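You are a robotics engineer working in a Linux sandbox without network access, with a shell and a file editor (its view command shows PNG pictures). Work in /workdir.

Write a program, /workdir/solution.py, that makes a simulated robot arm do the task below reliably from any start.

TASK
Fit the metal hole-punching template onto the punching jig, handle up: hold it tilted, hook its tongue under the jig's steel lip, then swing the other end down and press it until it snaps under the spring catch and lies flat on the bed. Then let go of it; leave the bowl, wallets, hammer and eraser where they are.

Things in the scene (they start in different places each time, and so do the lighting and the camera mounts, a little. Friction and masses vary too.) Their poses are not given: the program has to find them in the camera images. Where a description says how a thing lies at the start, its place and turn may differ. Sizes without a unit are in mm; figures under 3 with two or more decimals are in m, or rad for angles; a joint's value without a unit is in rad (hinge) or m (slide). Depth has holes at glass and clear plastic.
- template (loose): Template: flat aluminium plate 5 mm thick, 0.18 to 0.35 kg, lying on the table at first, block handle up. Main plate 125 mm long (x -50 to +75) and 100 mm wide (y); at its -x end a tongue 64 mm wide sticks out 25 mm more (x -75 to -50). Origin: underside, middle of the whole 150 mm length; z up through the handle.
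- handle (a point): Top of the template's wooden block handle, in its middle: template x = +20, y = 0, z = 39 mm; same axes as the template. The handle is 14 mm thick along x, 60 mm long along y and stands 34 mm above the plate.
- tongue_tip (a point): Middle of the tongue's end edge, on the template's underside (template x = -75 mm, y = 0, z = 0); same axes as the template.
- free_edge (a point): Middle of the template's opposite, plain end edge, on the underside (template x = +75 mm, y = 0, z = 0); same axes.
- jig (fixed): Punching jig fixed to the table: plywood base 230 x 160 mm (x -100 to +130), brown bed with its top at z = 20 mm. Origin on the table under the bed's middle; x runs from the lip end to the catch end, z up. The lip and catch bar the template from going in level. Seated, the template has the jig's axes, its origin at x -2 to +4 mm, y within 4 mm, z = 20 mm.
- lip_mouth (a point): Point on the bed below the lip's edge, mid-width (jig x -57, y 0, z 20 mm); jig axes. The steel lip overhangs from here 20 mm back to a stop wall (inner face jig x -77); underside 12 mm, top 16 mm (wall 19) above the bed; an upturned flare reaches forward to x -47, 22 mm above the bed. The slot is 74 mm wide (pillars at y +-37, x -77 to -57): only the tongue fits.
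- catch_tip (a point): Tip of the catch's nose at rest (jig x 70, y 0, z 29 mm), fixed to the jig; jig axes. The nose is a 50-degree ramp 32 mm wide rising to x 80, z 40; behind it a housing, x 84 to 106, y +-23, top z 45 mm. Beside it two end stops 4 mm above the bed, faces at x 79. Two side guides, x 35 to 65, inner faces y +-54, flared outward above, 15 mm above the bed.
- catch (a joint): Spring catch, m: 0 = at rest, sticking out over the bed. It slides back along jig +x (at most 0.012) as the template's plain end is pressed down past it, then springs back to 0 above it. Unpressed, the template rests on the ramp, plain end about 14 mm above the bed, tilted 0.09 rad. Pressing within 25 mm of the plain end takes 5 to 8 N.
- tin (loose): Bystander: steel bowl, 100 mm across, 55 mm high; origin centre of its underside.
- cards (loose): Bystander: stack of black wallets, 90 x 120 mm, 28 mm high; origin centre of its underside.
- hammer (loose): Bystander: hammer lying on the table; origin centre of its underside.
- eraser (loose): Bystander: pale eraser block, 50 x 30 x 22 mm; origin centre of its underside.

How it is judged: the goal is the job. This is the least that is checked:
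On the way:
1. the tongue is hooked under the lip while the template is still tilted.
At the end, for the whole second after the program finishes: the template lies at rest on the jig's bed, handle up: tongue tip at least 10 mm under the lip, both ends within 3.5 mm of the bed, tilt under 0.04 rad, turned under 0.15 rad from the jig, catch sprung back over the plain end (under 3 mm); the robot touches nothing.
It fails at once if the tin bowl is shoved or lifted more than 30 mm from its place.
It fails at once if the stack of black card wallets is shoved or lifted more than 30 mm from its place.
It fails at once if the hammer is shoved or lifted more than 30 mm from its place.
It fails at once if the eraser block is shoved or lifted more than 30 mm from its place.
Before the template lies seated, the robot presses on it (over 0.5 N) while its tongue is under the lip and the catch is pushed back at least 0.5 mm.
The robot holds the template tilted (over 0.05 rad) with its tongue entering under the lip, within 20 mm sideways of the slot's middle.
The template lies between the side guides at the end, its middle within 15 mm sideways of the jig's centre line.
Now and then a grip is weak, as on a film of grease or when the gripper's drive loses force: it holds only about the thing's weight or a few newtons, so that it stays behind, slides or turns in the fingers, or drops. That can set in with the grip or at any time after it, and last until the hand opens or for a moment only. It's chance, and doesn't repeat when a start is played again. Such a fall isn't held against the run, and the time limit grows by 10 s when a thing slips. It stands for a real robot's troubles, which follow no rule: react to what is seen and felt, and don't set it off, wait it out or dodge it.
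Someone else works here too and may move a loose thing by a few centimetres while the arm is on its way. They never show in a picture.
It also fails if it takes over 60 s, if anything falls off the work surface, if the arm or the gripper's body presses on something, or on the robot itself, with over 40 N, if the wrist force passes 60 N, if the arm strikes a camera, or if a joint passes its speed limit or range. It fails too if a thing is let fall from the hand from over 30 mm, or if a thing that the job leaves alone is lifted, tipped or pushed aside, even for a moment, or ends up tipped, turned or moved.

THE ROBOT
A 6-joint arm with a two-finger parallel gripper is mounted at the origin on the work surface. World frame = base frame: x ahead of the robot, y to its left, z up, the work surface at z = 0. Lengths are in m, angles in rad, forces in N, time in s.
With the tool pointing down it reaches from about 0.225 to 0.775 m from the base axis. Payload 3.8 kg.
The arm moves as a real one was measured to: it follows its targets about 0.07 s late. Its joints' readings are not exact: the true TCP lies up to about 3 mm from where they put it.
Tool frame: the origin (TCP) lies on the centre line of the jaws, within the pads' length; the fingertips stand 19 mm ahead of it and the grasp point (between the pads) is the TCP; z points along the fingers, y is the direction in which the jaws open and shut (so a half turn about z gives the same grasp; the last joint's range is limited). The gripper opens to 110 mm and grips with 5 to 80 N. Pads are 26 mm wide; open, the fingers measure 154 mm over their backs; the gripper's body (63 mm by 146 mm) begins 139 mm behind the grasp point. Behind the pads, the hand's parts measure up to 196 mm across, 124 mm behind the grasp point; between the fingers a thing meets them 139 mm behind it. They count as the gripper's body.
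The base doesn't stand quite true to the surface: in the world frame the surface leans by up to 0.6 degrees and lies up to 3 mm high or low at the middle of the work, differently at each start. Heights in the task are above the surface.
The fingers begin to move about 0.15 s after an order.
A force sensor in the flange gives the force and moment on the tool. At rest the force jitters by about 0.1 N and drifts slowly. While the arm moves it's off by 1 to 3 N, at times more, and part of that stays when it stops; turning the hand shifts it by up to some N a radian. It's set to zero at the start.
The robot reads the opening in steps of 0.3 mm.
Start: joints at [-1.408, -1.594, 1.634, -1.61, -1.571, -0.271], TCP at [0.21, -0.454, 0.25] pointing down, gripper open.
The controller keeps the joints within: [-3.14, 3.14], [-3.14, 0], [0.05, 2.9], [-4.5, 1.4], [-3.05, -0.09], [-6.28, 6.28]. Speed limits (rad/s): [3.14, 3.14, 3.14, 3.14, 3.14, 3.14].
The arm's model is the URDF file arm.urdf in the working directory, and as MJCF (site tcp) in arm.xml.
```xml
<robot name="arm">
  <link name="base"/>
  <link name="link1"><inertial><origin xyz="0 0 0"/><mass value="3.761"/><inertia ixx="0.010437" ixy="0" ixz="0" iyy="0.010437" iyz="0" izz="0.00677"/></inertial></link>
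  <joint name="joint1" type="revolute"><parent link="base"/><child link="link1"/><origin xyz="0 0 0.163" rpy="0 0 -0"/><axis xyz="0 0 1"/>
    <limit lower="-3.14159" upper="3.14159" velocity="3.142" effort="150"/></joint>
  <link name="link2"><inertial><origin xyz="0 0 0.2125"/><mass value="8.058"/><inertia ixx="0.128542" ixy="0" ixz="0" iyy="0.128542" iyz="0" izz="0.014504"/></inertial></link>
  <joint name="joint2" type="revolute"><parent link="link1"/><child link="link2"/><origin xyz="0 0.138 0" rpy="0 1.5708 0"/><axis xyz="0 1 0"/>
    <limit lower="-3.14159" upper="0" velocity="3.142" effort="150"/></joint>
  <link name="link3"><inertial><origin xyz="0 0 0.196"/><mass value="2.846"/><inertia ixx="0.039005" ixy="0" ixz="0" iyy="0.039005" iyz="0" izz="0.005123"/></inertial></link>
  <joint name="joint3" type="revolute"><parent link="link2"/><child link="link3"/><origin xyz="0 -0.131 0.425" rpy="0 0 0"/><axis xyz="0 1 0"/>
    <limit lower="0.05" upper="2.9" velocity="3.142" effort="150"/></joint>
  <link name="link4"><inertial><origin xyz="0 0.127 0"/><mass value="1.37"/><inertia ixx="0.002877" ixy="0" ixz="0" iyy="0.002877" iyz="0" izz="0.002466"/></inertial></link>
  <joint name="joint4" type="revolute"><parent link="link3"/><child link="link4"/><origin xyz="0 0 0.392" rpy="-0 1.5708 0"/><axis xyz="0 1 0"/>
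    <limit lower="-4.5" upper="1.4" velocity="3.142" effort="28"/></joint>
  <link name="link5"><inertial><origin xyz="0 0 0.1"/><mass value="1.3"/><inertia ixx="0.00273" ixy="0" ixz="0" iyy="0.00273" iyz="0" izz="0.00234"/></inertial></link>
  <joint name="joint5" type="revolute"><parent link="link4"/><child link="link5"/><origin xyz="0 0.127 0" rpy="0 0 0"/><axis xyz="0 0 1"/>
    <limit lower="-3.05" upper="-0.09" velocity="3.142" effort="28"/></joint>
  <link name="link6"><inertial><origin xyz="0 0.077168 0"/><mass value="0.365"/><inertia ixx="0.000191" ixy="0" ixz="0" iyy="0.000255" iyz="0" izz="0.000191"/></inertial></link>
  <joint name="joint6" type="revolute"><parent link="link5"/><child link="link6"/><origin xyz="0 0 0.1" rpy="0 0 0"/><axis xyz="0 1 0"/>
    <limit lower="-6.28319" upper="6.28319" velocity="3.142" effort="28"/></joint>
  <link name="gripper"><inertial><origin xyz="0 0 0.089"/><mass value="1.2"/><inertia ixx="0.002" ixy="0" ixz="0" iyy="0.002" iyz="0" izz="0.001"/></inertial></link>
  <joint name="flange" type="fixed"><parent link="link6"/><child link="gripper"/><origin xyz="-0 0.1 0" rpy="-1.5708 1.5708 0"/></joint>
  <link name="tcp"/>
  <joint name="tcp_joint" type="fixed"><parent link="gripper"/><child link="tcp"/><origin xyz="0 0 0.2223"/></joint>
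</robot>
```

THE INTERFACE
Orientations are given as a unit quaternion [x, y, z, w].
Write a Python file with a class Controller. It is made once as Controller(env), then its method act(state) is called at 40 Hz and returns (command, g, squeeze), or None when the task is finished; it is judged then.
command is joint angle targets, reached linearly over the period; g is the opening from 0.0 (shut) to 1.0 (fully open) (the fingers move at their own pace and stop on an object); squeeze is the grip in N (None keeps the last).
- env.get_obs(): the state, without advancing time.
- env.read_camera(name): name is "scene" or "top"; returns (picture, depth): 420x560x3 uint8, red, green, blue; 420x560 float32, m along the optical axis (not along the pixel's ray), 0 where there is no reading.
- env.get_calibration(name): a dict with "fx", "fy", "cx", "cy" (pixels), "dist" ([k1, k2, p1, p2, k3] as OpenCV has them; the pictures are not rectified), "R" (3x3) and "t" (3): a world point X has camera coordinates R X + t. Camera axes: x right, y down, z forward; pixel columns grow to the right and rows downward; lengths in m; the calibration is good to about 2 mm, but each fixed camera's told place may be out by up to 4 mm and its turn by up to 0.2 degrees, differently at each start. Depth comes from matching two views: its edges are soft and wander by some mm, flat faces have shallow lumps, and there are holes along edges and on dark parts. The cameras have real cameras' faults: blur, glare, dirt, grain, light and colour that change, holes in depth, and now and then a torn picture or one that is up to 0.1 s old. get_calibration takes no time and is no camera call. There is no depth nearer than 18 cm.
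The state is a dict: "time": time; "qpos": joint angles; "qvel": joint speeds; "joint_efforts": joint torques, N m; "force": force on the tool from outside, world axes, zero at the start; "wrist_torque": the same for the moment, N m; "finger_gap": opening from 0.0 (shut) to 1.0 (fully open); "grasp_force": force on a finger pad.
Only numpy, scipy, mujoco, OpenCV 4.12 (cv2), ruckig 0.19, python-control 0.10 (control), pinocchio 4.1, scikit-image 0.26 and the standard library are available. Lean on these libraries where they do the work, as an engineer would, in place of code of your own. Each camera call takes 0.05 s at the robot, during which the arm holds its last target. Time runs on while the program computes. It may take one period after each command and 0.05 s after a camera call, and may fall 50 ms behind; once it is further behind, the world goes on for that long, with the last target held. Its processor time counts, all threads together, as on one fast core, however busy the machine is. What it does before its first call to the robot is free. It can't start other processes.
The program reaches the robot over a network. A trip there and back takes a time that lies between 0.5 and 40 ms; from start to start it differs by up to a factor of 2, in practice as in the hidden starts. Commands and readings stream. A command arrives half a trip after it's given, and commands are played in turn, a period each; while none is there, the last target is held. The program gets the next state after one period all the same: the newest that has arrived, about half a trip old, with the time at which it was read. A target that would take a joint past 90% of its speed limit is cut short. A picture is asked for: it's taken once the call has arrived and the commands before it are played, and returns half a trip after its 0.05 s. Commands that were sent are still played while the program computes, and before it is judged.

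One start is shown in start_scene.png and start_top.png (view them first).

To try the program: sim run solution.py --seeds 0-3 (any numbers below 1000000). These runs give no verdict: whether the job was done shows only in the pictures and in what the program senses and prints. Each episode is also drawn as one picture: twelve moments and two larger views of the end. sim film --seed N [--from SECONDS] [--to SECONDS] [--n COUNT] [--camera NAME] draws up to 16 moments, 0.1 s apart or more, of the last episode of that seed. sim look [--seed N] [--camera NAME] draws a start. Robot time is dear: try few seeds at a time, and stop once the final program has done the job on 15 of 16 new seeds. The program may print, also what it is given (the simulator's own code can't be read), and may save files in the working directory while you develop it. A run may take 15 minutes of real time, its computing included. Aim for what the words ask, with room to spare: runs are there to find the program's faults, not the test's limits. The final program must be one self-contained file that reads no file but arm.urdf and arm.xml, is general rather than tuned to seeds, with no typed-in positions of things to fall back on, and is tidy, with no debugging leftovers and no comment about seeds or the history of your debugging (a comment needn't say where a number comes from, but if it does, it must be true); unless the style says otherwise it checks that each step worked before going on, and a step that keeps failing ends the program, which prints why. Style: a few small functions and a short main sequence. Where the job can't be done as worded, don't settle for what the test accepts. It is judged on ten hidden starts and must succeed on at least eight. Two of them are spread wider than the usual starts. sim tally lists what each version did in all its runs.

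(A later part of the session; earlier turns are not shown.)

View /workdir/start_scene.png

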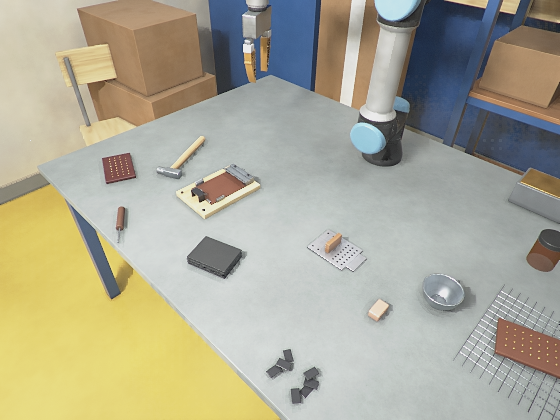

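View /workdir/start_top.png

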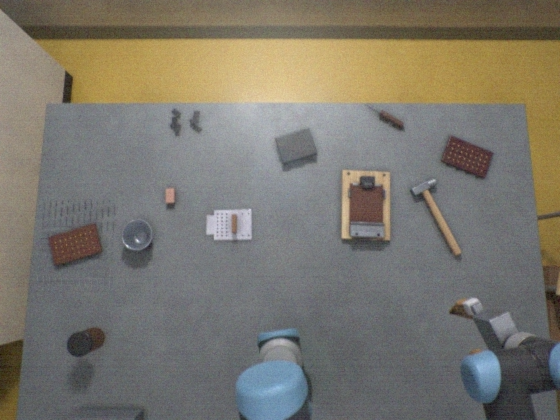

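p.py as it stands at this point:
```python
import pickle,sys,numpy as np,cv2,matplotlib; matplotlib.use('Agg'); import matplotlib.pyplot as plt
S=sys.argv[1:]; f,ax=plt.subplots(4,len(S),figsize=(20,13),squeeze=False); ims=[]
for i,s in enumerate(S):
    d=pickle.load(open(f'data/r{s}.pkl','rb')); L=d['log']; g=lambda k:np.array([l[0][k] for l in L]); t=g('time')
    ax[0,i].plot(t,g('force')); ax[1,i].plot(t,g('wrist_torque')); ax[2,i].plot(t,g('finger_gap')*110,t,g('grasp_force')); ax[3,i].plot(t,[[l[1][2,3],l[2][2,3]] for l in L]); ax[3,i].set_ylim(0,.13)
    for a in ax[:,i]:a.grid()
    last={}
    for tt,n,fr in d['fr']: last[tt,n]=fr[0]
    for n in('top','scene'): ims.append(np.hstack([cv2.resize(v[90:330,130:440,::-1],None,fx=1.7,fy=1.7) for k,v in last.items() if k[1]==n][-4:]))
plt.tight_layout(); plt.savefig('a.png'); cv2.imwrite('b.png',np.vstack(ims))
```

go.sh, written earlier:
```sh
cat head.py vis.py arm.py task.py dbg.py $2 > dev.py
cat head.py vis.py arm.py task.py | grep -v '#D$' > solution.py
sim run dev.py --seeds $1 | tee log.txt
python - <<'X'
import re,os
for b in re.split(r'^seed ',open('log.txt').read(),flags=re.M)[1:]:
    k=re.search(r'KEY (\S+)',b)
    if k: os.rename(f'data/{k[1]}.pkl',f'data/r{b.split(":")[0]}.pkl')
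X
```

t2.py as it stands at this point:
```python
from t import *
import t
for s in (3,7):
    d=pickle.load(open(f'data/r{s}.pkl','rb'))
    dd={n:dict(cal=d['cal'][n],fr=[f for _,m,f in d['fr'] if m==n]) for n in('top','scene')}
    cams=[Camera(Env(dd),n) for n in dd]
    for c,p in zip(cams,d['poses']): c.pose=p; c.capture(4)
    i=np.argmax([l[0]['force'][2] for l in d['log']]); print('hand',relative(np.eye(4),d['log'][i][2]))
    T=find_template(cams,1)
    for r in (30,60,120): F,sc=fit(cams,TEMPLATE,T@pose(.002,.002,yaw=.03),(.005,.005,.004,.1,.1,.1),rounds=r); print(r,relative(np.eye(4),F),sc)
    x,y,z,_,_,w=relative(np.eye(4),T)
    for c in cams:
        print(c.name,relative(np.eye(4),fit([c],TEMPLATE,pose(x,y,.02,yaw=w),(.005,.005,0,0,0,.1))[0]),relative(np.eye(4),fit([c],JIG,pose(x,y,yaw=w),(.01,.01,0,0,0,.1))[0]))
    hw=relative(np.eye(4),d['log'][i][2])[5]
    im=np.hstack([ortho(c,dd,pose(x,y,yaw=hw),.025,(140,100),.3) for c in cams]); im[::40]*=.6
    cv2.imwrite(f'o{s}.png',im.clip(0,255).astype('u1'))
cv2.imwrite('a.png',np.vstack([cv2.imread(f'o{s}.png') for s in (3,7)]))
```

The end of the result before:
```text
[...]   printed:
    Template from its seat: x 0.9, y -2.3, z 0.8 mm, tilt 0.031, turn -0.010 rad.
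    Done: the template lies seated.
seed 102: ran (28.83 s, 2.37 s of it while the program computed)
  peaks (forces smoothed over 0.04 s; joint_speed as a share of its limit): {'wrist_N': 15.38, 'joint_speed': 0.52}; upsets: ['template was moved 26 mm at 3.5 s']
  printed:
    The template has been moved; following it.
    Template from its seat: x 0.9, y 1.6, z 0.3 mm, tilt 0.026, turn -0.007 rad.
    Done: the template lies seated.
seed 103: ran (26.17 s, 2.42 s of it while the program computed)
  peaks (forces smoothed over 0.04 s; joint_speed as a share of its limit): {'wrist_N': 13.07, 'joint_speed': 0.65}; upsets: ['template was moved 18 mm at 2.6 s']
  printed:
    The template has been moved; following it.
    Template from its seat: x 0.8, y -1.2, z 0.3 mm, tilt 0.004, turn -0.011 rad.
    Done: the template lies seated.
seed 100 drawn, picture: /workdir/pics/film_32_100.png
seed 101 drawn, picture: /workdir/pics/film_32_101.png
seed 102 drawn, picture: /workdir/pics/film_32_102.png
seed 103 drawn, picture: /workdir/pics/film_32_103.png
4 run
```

```bash
cd /workdir; sim run solution.py --seeds 104-109
```

View /workdir/pics/film_32_101.png

```text
seed 104: ran (26.8 s, 2.19 s of it while the program computed)
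  peaks (forces smoothed over 0.04 s; joint_speed as a share of its limit): {'wrist_N': 11.8, 'joint_speed': 0.61}
  printed:
    Template from its seat: x 1.3, y -1.0, z 0.6 mm, tilt 0.003, turn -0.013 rad.
    Done: the template lies seated.
seed 105: ran (28.78 s, 2.57 s of it while the program computed)
  peaks (forces smoothed over 0.04 s; joint_speed as a share of its limit): {'wrist_N': 13.85, 'joint_speed': 0.52}; upsets: ['template was moved 29 mm at 3.7 s']
  printed:
    The template has been moved; following it.
    Template from its seat: x -0.1, y 1.1, z 1.4 mm, tilt 0.021, turn -0.008 rad.
    Done: the template lies seated.
seed 106: ran (27.76 s, 1.84 s of it while the program computed)
  peaks (forces smoothed over 0.04 s; joint_speed as a share of its limit): {'wrist_N': 12.64, 'joint_speed': 0.66}
  printed:
    Template from its seat: x 0.4, y 0.7, z -0.1 mm, tilt 0.017, turn -0.002 rad.
    Done: the template lies seated.
seed 107: ran (25.83 s, 1.89 s of it while the program computed)
  peaks (forces smoothed over 0.04 s; joint_speed as a share of its limit): {'wrist_N': 12.33, 'joint_speed': 0.53}
  printed:
    Template from its seat: x -0.6, y 2.0, z 1.1 mm, tilt 0.040, turn -0.001 rad.
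    Done: the template lies seated.
seed 108: ran (29.55 s, 3.05 s of it while the program computed)
  peaks (forces smoothed over 0.04 s; joint_speed as a share of its limit): {'wrist_N': 14.49, 'joint_speed': 0.56}; upsets: ['template was moved 27 mm at 3.4 s']
  printed:
    The template has been moved; following it.
    Template from its seat: x 1.2, y 0.4, z 1.4 mm, tilt 0.007, turn -0.019 rad.
    Done: the template lies seated.
seed 109: ran (27.12 s, 1.75 s of it while the program computed)
  peaks (forces smoothed over 0.04 s; joint_speed as a share of its limit): {'wrist_N': 11.42, 'joint_speed': 0.37}
  printed:
    Template from its seat: x 1.7, y -0.4, z 1.0 mm, tilt 0.023, turn -0.010 rad.
    Done: the template lies seated.
seed 104 drawn, picture: /workdir/pics/film_38_104.png
seed 105 drawn, picture: /workdir/pics/film_38_105.png
seed 106 drawn, picture: /workdir/pics/film_38_106.png
seed 107 drawn, picture: /workdir/pics/film_38_107.png
seed 108 drawn, picture: /workdir/pics/film_38_108.png
seed 109 drawn, picture: /workdir/pics/film_38_109.png
6 run
```

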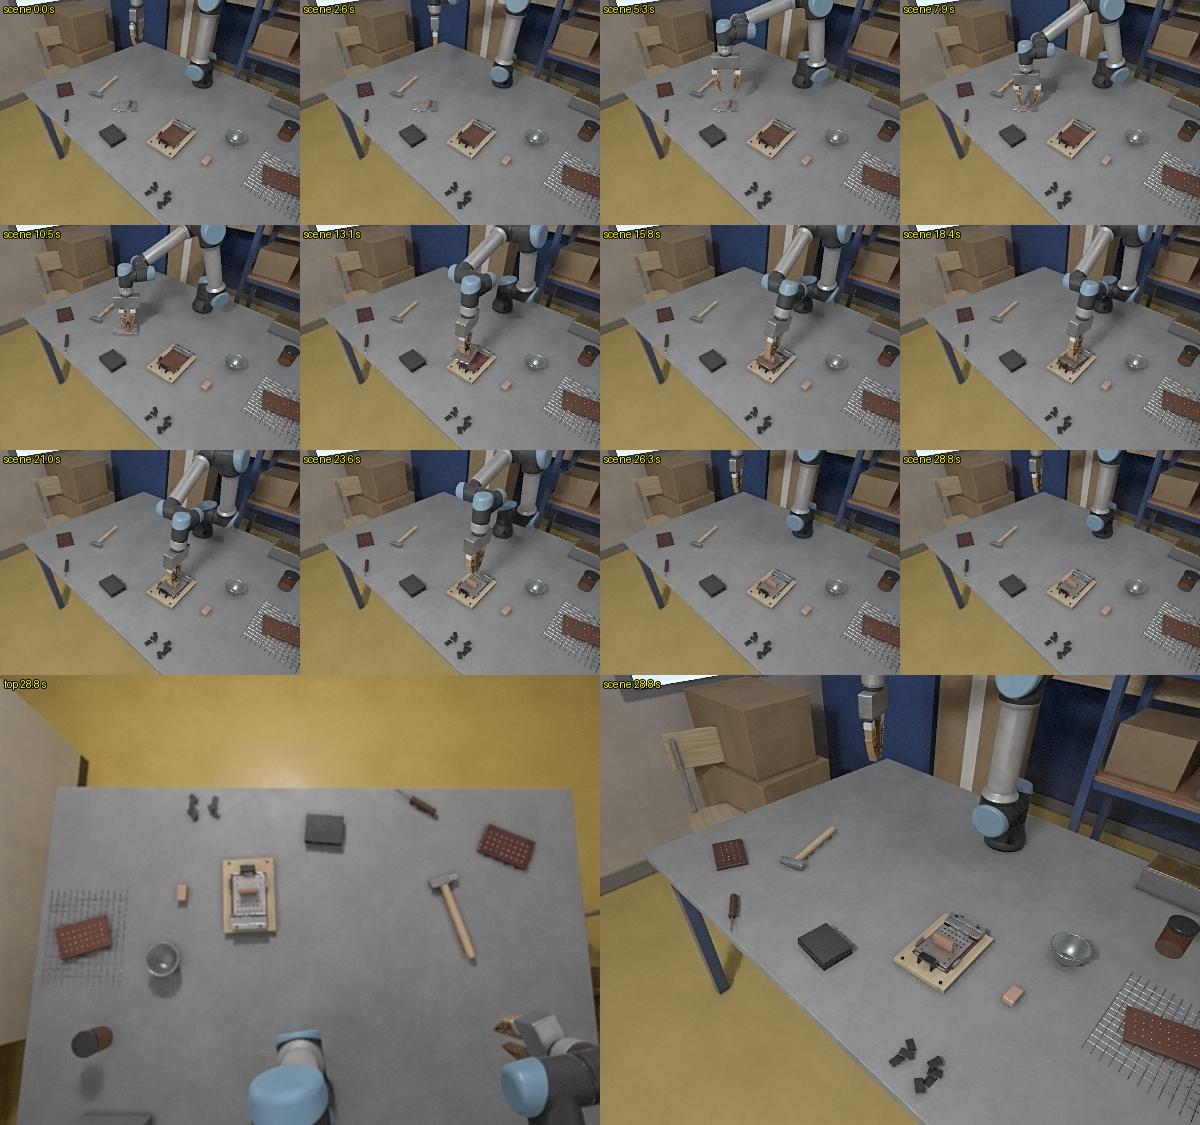

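```bash
cd /workdir; sim run solution.py --seeds 110-115; bash go.sh 107 | grep -v '^ *[0-9.]* \['; sed -i 's/for s in (3,7)/for s in (107,)/g' t2.py; python t2.py; cp a.png c.png; python p.py 107; python -c "
import cv2,numpy as np
a=cv2.imread('a.png')[:330];c=cv2.imread('c.png');cv2.imwrite('a.png',np.vstack([cv2.resize(a,(c.shape[1],330)),c]))"
```

View /workdir/a.png

```text
seed 110: ran (26.71 s, 2.06 s of it while the program computed)
  peaks (forces smoothed over 0.04 s; joint_speed as a share of its limit): {'wrist_N': 12.63, 'joint_speed': 0.36}
  printed:
    Template from its seat: x 1.0, y 0.9, z 1.0 mm, tilt 0.010, turn -0.014 rad.
    Done: the template lies seated.
seed 111: ran (29.24 s, 2.27 s of it while the program computed)
  peaks (forces smoothed over 0.04 s; joint_speed as a share of its limit): {'wrist_N': 22.85, 'joint_speed': 0.53}
  printed:
    Template from its seat: x 0.2, y 0.0, z -0.0 mm, tilt 0.014, turn -0.016 rad.
    Done: the template lies seated.
seed 112: ran (28.13 s, 2.2 s of it while the program computed)
  peaks (forces smoothed over 0.04 s; joint_speed as a share of its limit): {'wrist_N': 12.76, 'joint_speed': 0.65}
  printed:
    Template from its seat: x -0.8, y -0.4, z 1.5 mm, tilt 0.012, turn -0.014 rad.
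    Done: the template lies seated.
seed 113: ran (30.04 s, 2.25 s of it while the program computed)
  peaks (forces smoothed over 0.04 s; joint_speed as a share of its limit): {'wrist_N': 13.48, 'joint_speed': 0.59}
  printed:
    Template from its seat: x 0.4, y 1.7, z 0.7 mm, tilt 0.012, turn -0.009 rad.
    Done: the template lies seated.
seed 114: ran (29.07 s, 1.84 s of it while the program computed)
  peaks (forces smoothed over 0.04 s; joint_speed as a share of its limit): {'wrist_N': 12.66, 'joint_speed': 0.66}
  printed:
    Template from its seat: x -1.0, y 1.3, z 0.9 mm, tilt 0.036, turn 0.011 rad.
    Done: the template lies seated.
seed 115: ran (27.38 s, 1.52 s of it while the program computed)
  peaks (forces smoothed over 0.04 s; joint_speed as a share of its limit): {'wrist_N': 12.35, 'joint_speed': 0.37}
  printed:
    Template from its seat: x -0.5, y 0.6, z 1.2 mm, tilt 0.008, turn -0.003 rad.
    Done: the template lies seated.
seed 110 drawn, picture: /workdir/pics/film_44_110.png
seed 111 drawn, picture: /workdir/pics/film_44_111.png
seed 112 drawn, picture: /workdir/pics/film_44_112.png
seed 113 drawn, picture: /workdir/pics/film_44_113.png
seed 114 drawn, picture: /workdir/pics/film_44_114.png
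seed 115 drawn, picture: /workdir/pics/film_44_115.png
6 run
seed 107: ran (25.72 s, 1.9 s of it while the program computed)
  peaks (forces smoothed over 0.04 s; joint_speed as a share of its limit): {'wrist_N': 12.29, 'joint_speed': 0.53}
  printed:
    0.62 0.9390048980712891 [0.0072 0.0054 0.     0.     0.     0.007 ]
    1.02 6dof [0.557  0.0568 0.0008 0.0066 0.0068 0.0226] [array([1.2772], dtype=float32), array([1.2573], dtype=float32)]
    4.23 6dof [0.5553 0.0563 0.0004 0.0061 0.0089 0.0429] [array([0.0751], dtype=float32), array([1.2769], dtype=float32)]
    5.69 6dof [ 0.554   0.0548 -0.0004 -0.022   0.0072  0.033 ] [array([0.0495], dtype=float32), array([1.2673], dtype=float32)]
    8.68 touch [-0.      0.     -0.0004 -0.      0.     -0.    ]
    12.05 inhand [-0.0002  0.0029 -0.0005 -0.0096  0.     -0.    ] [array([0.2039], dtype=float32), array([0.8766], dtype=float32)]
    14.74 bed [-0.039   0.      0.0189 -0.     -0.25   -0.    ]
    17.79 wall [-0.0789  0.      0.022   0.     -0.19   -0.    ]
    17.99 sides []
    20.69 seat [-0.075   0.      0.0203  0.      0.      0.    ]
    23.69 6dof [ 0.484  -0.292   0.0211 -0.0015  0.0236  0.1196] [array([1.3176], dtype=float32), array([0.8914], dtype=float32)]
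    Template from its seat: x -0.1, y -1.8, z 1.1 mm, tilt 0.024, turn -0.022 rad.
    Done: the template lies seated.
    KEY 86132
seed 107 drawn, picture: /workdir/pics/film_45_107.png
1 run
hand [ 0.5027 -0.2907  0.0446 -0.001  -0.0007  0.1412]
[1.52, 2.18, 0.27, 0.3, -0.37, -0.25, 0.35, 0.19]
6dof [ 0.484  -0.292   0.0211 -0.0015  0.0236  0.1196] [array([1.3176], dtype=float32), array([0.8914], dtype=float32)]
30 [ 0.484  -0.2919  0.0211 -0.0007  0.023   0.1224] 2.208966016769409
60 [ 0.484  -0.292   0.021  -0.0024  0.0236  0.1209] 2.216231107711792
120 [ 0.484  -0.292   0.021  -0.0024  0.0236  0.1209] 2.216231107711792
top [ 0.4848 -0.292   0.02    0.      0.      0.1257] [ 0.484  -0.2899  0.      0.      0.      0.1398]
scene [ 0.4814 -0.2942  0.02    0.      0.      0.1168] [ 0.4814 -0.2922  0.      0.      0.      0.1402]
```

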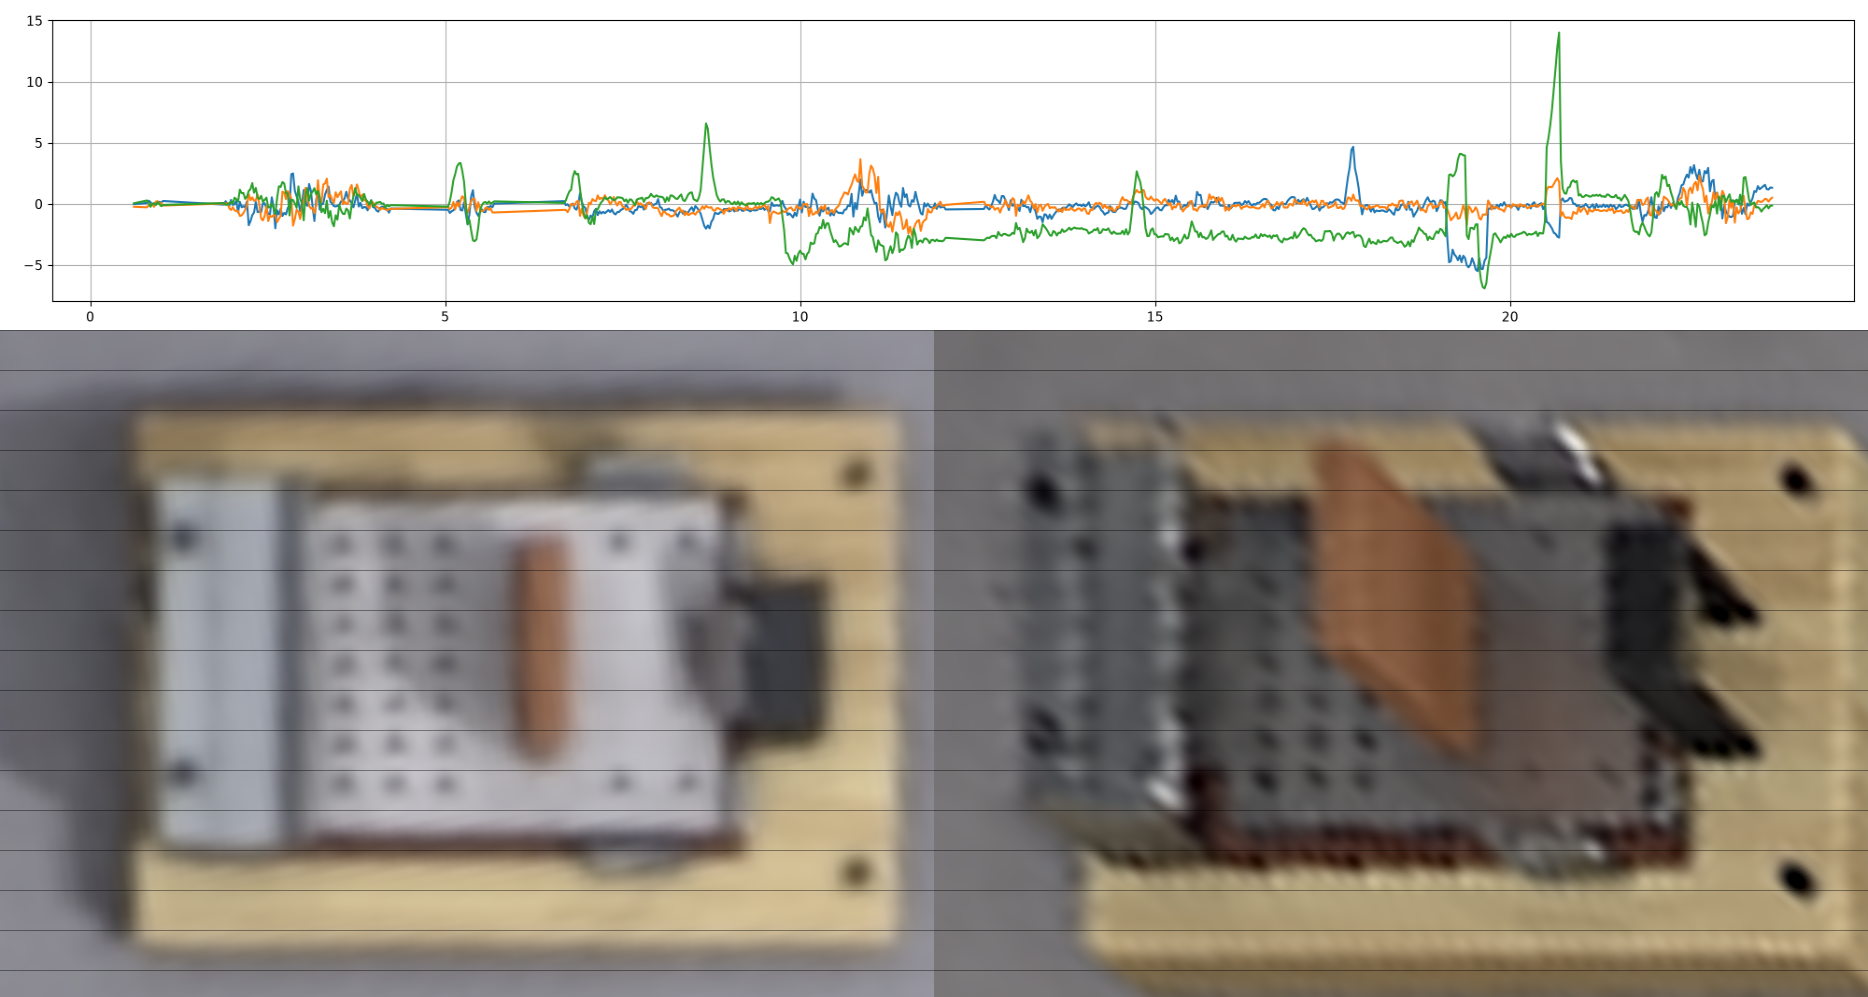

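```bash
cd /workdir; sim tally; sha256sum solution.py; grep -nE 'DBG|#D|pickle|seed' solution.py; python - <<'E'
import cv2,glob,numpy as np
T=[]
for s in range(100,116):
    f=sorted(glob.glob(f'pics/film_*_{s}.png'))[0]; I=cv2.imread(f)
    a,b=I[:225,:300],I[450:675,900:]
    d=cv2.convertScaleAbs(cv2.absdiff(cv2.blur(a,(2,2)),cv2.blur(b,(2,2))),alpha=4)
    t=np.hstack([cv2.resize(I[800:1025,130:430],(300,225)),d]); cv2.putText(t,str(s),(5,215),0,.6,(0,255,255),2); T.append(t)
cv2.imwrite('a.png',np.vstack([np.hstack((T+[0*t]*2)[i:i+3]) for i in range(0,18,3)]))
E
```

View /workdir/a.png

```text
version 1, capture.py: 4 runs, on seeds 0-3; peak wrist force 0 N, highest fall 0 mm, largest shift of a thing to be left alone 0 mm
version 2, capture.py: 8 runs, on seeds 4-11; peak wrist force 0 N, highest fall 0 mm, largest shift of a thing to be left alone 0 mm
version 3, dev.py: 2 runs, on seeds 0-1; peak wrist force 12 N, highest fall 0 mm, largest shift of a thing to be left alone 0 mm
version 4, dev.py: 6 runs, on seeds 2-7; peak wrist force 17 N, highest fall 0 mm, largest shift of a thing to be left alone 0 mm
version 5, dev.py: 2 runs, on seeds 3,7; peak wrist force 14 N, highest fall 0 mm, largest shift of a thing to be left alone 0 mm
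version 6, dev.py: 4 runs, on seeds 8-11; peak wrist force 19 N, highest fall 30 mm, largest shift of a thing to be left alone 0 mm
version 7, dev.py: 2 runs, on seeds 9,11; peak wrist force 16 N, highest fall 1 mm, largest shift of a thing to be left alone 0 mm
version 8, solution.py as it stands: 16 runs, on seeds 100-115; peak wrist force 23 N, highest fall 0 mm, largest shift of a thing to be left alone 0 mm
version 9, dev.py: 1 runs, on seeds 107; peak wrist force 12 N, highest fall 0 mm, largest shift of a thing to be left alone 0 mm
a62272f1adb725593115ea0a56f1a3b167082a03b8973c0c09f4b6ae935bc42e  solution.py
```

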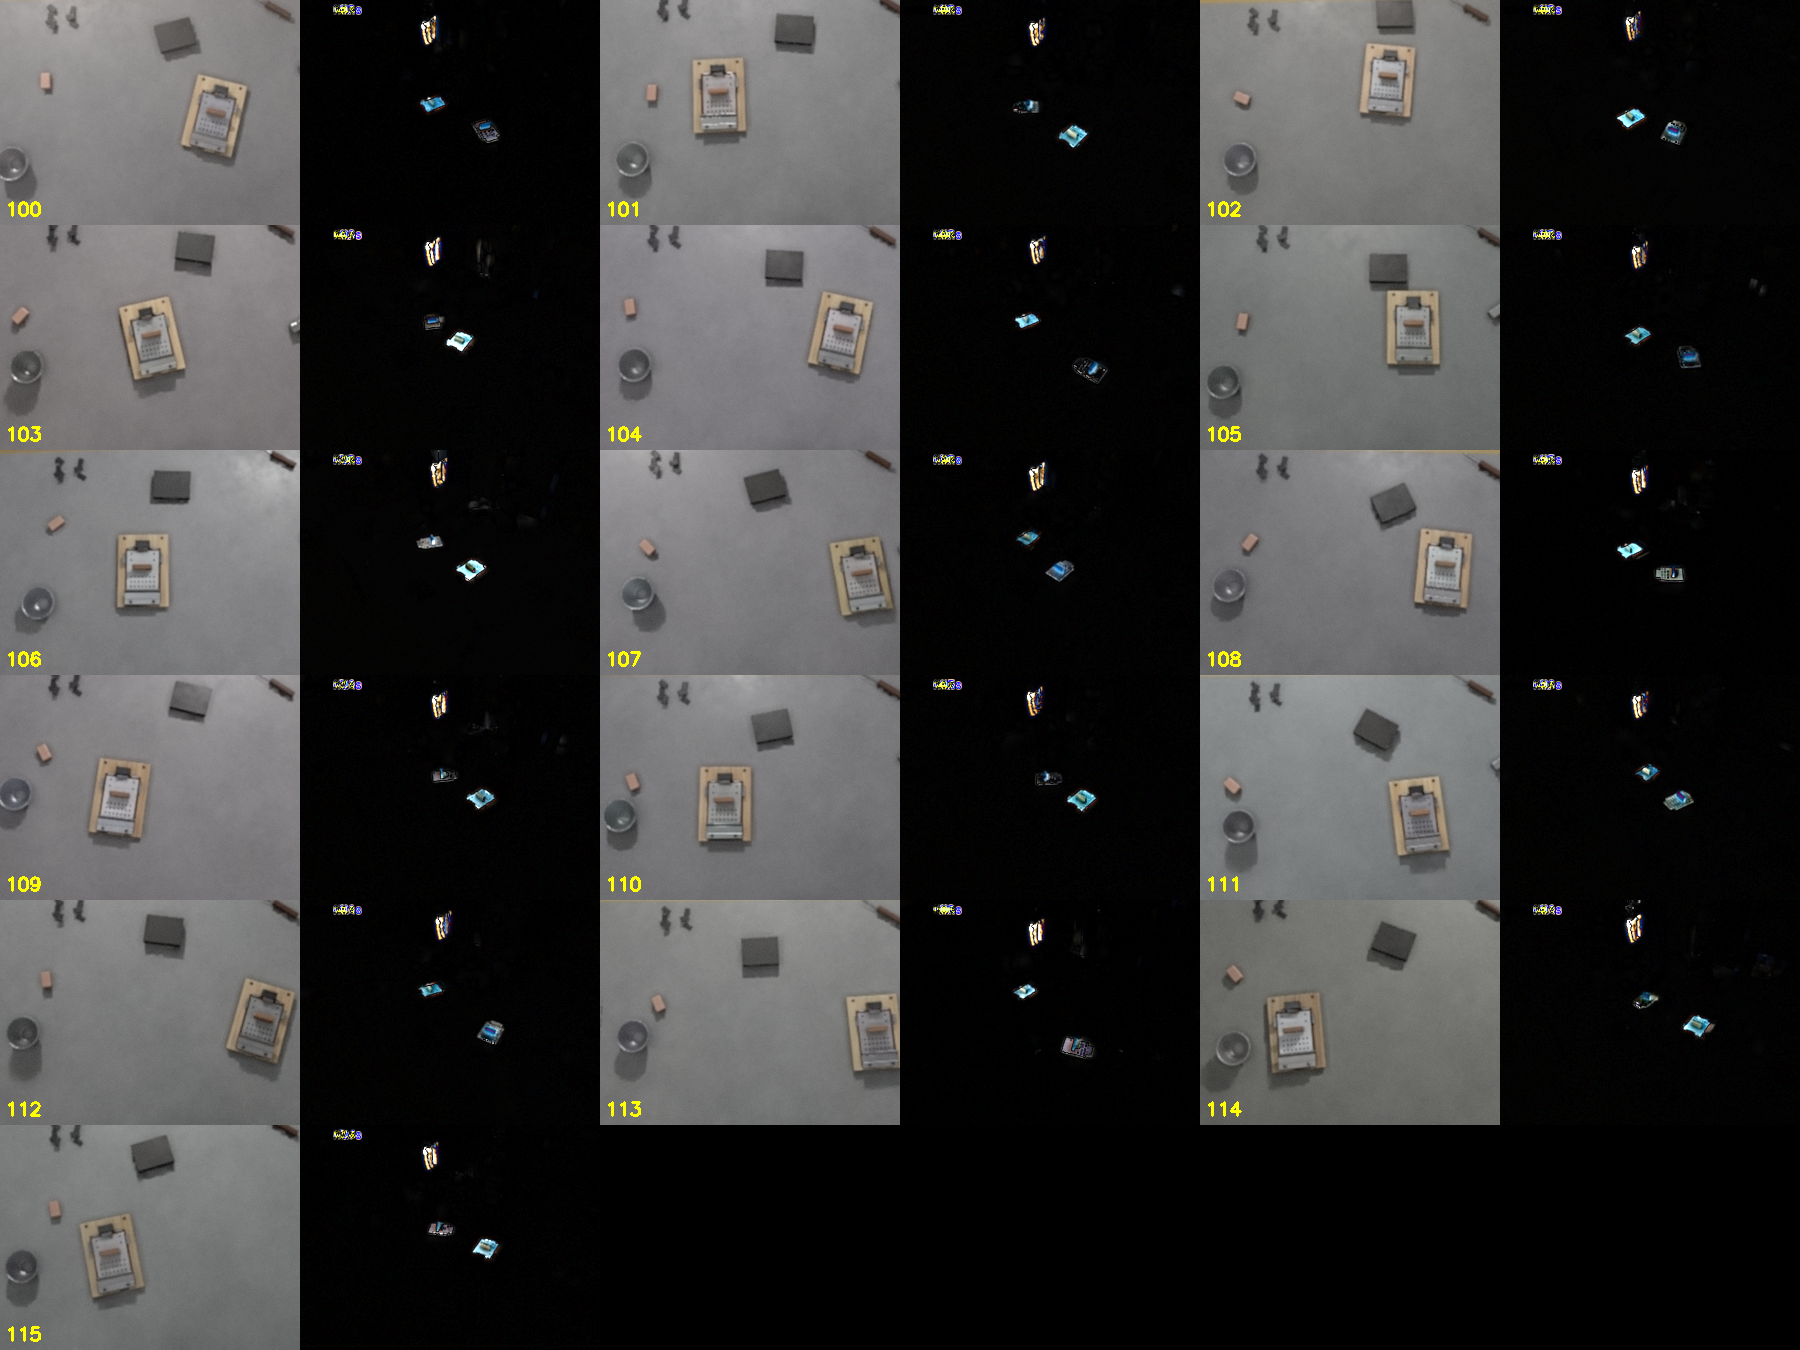

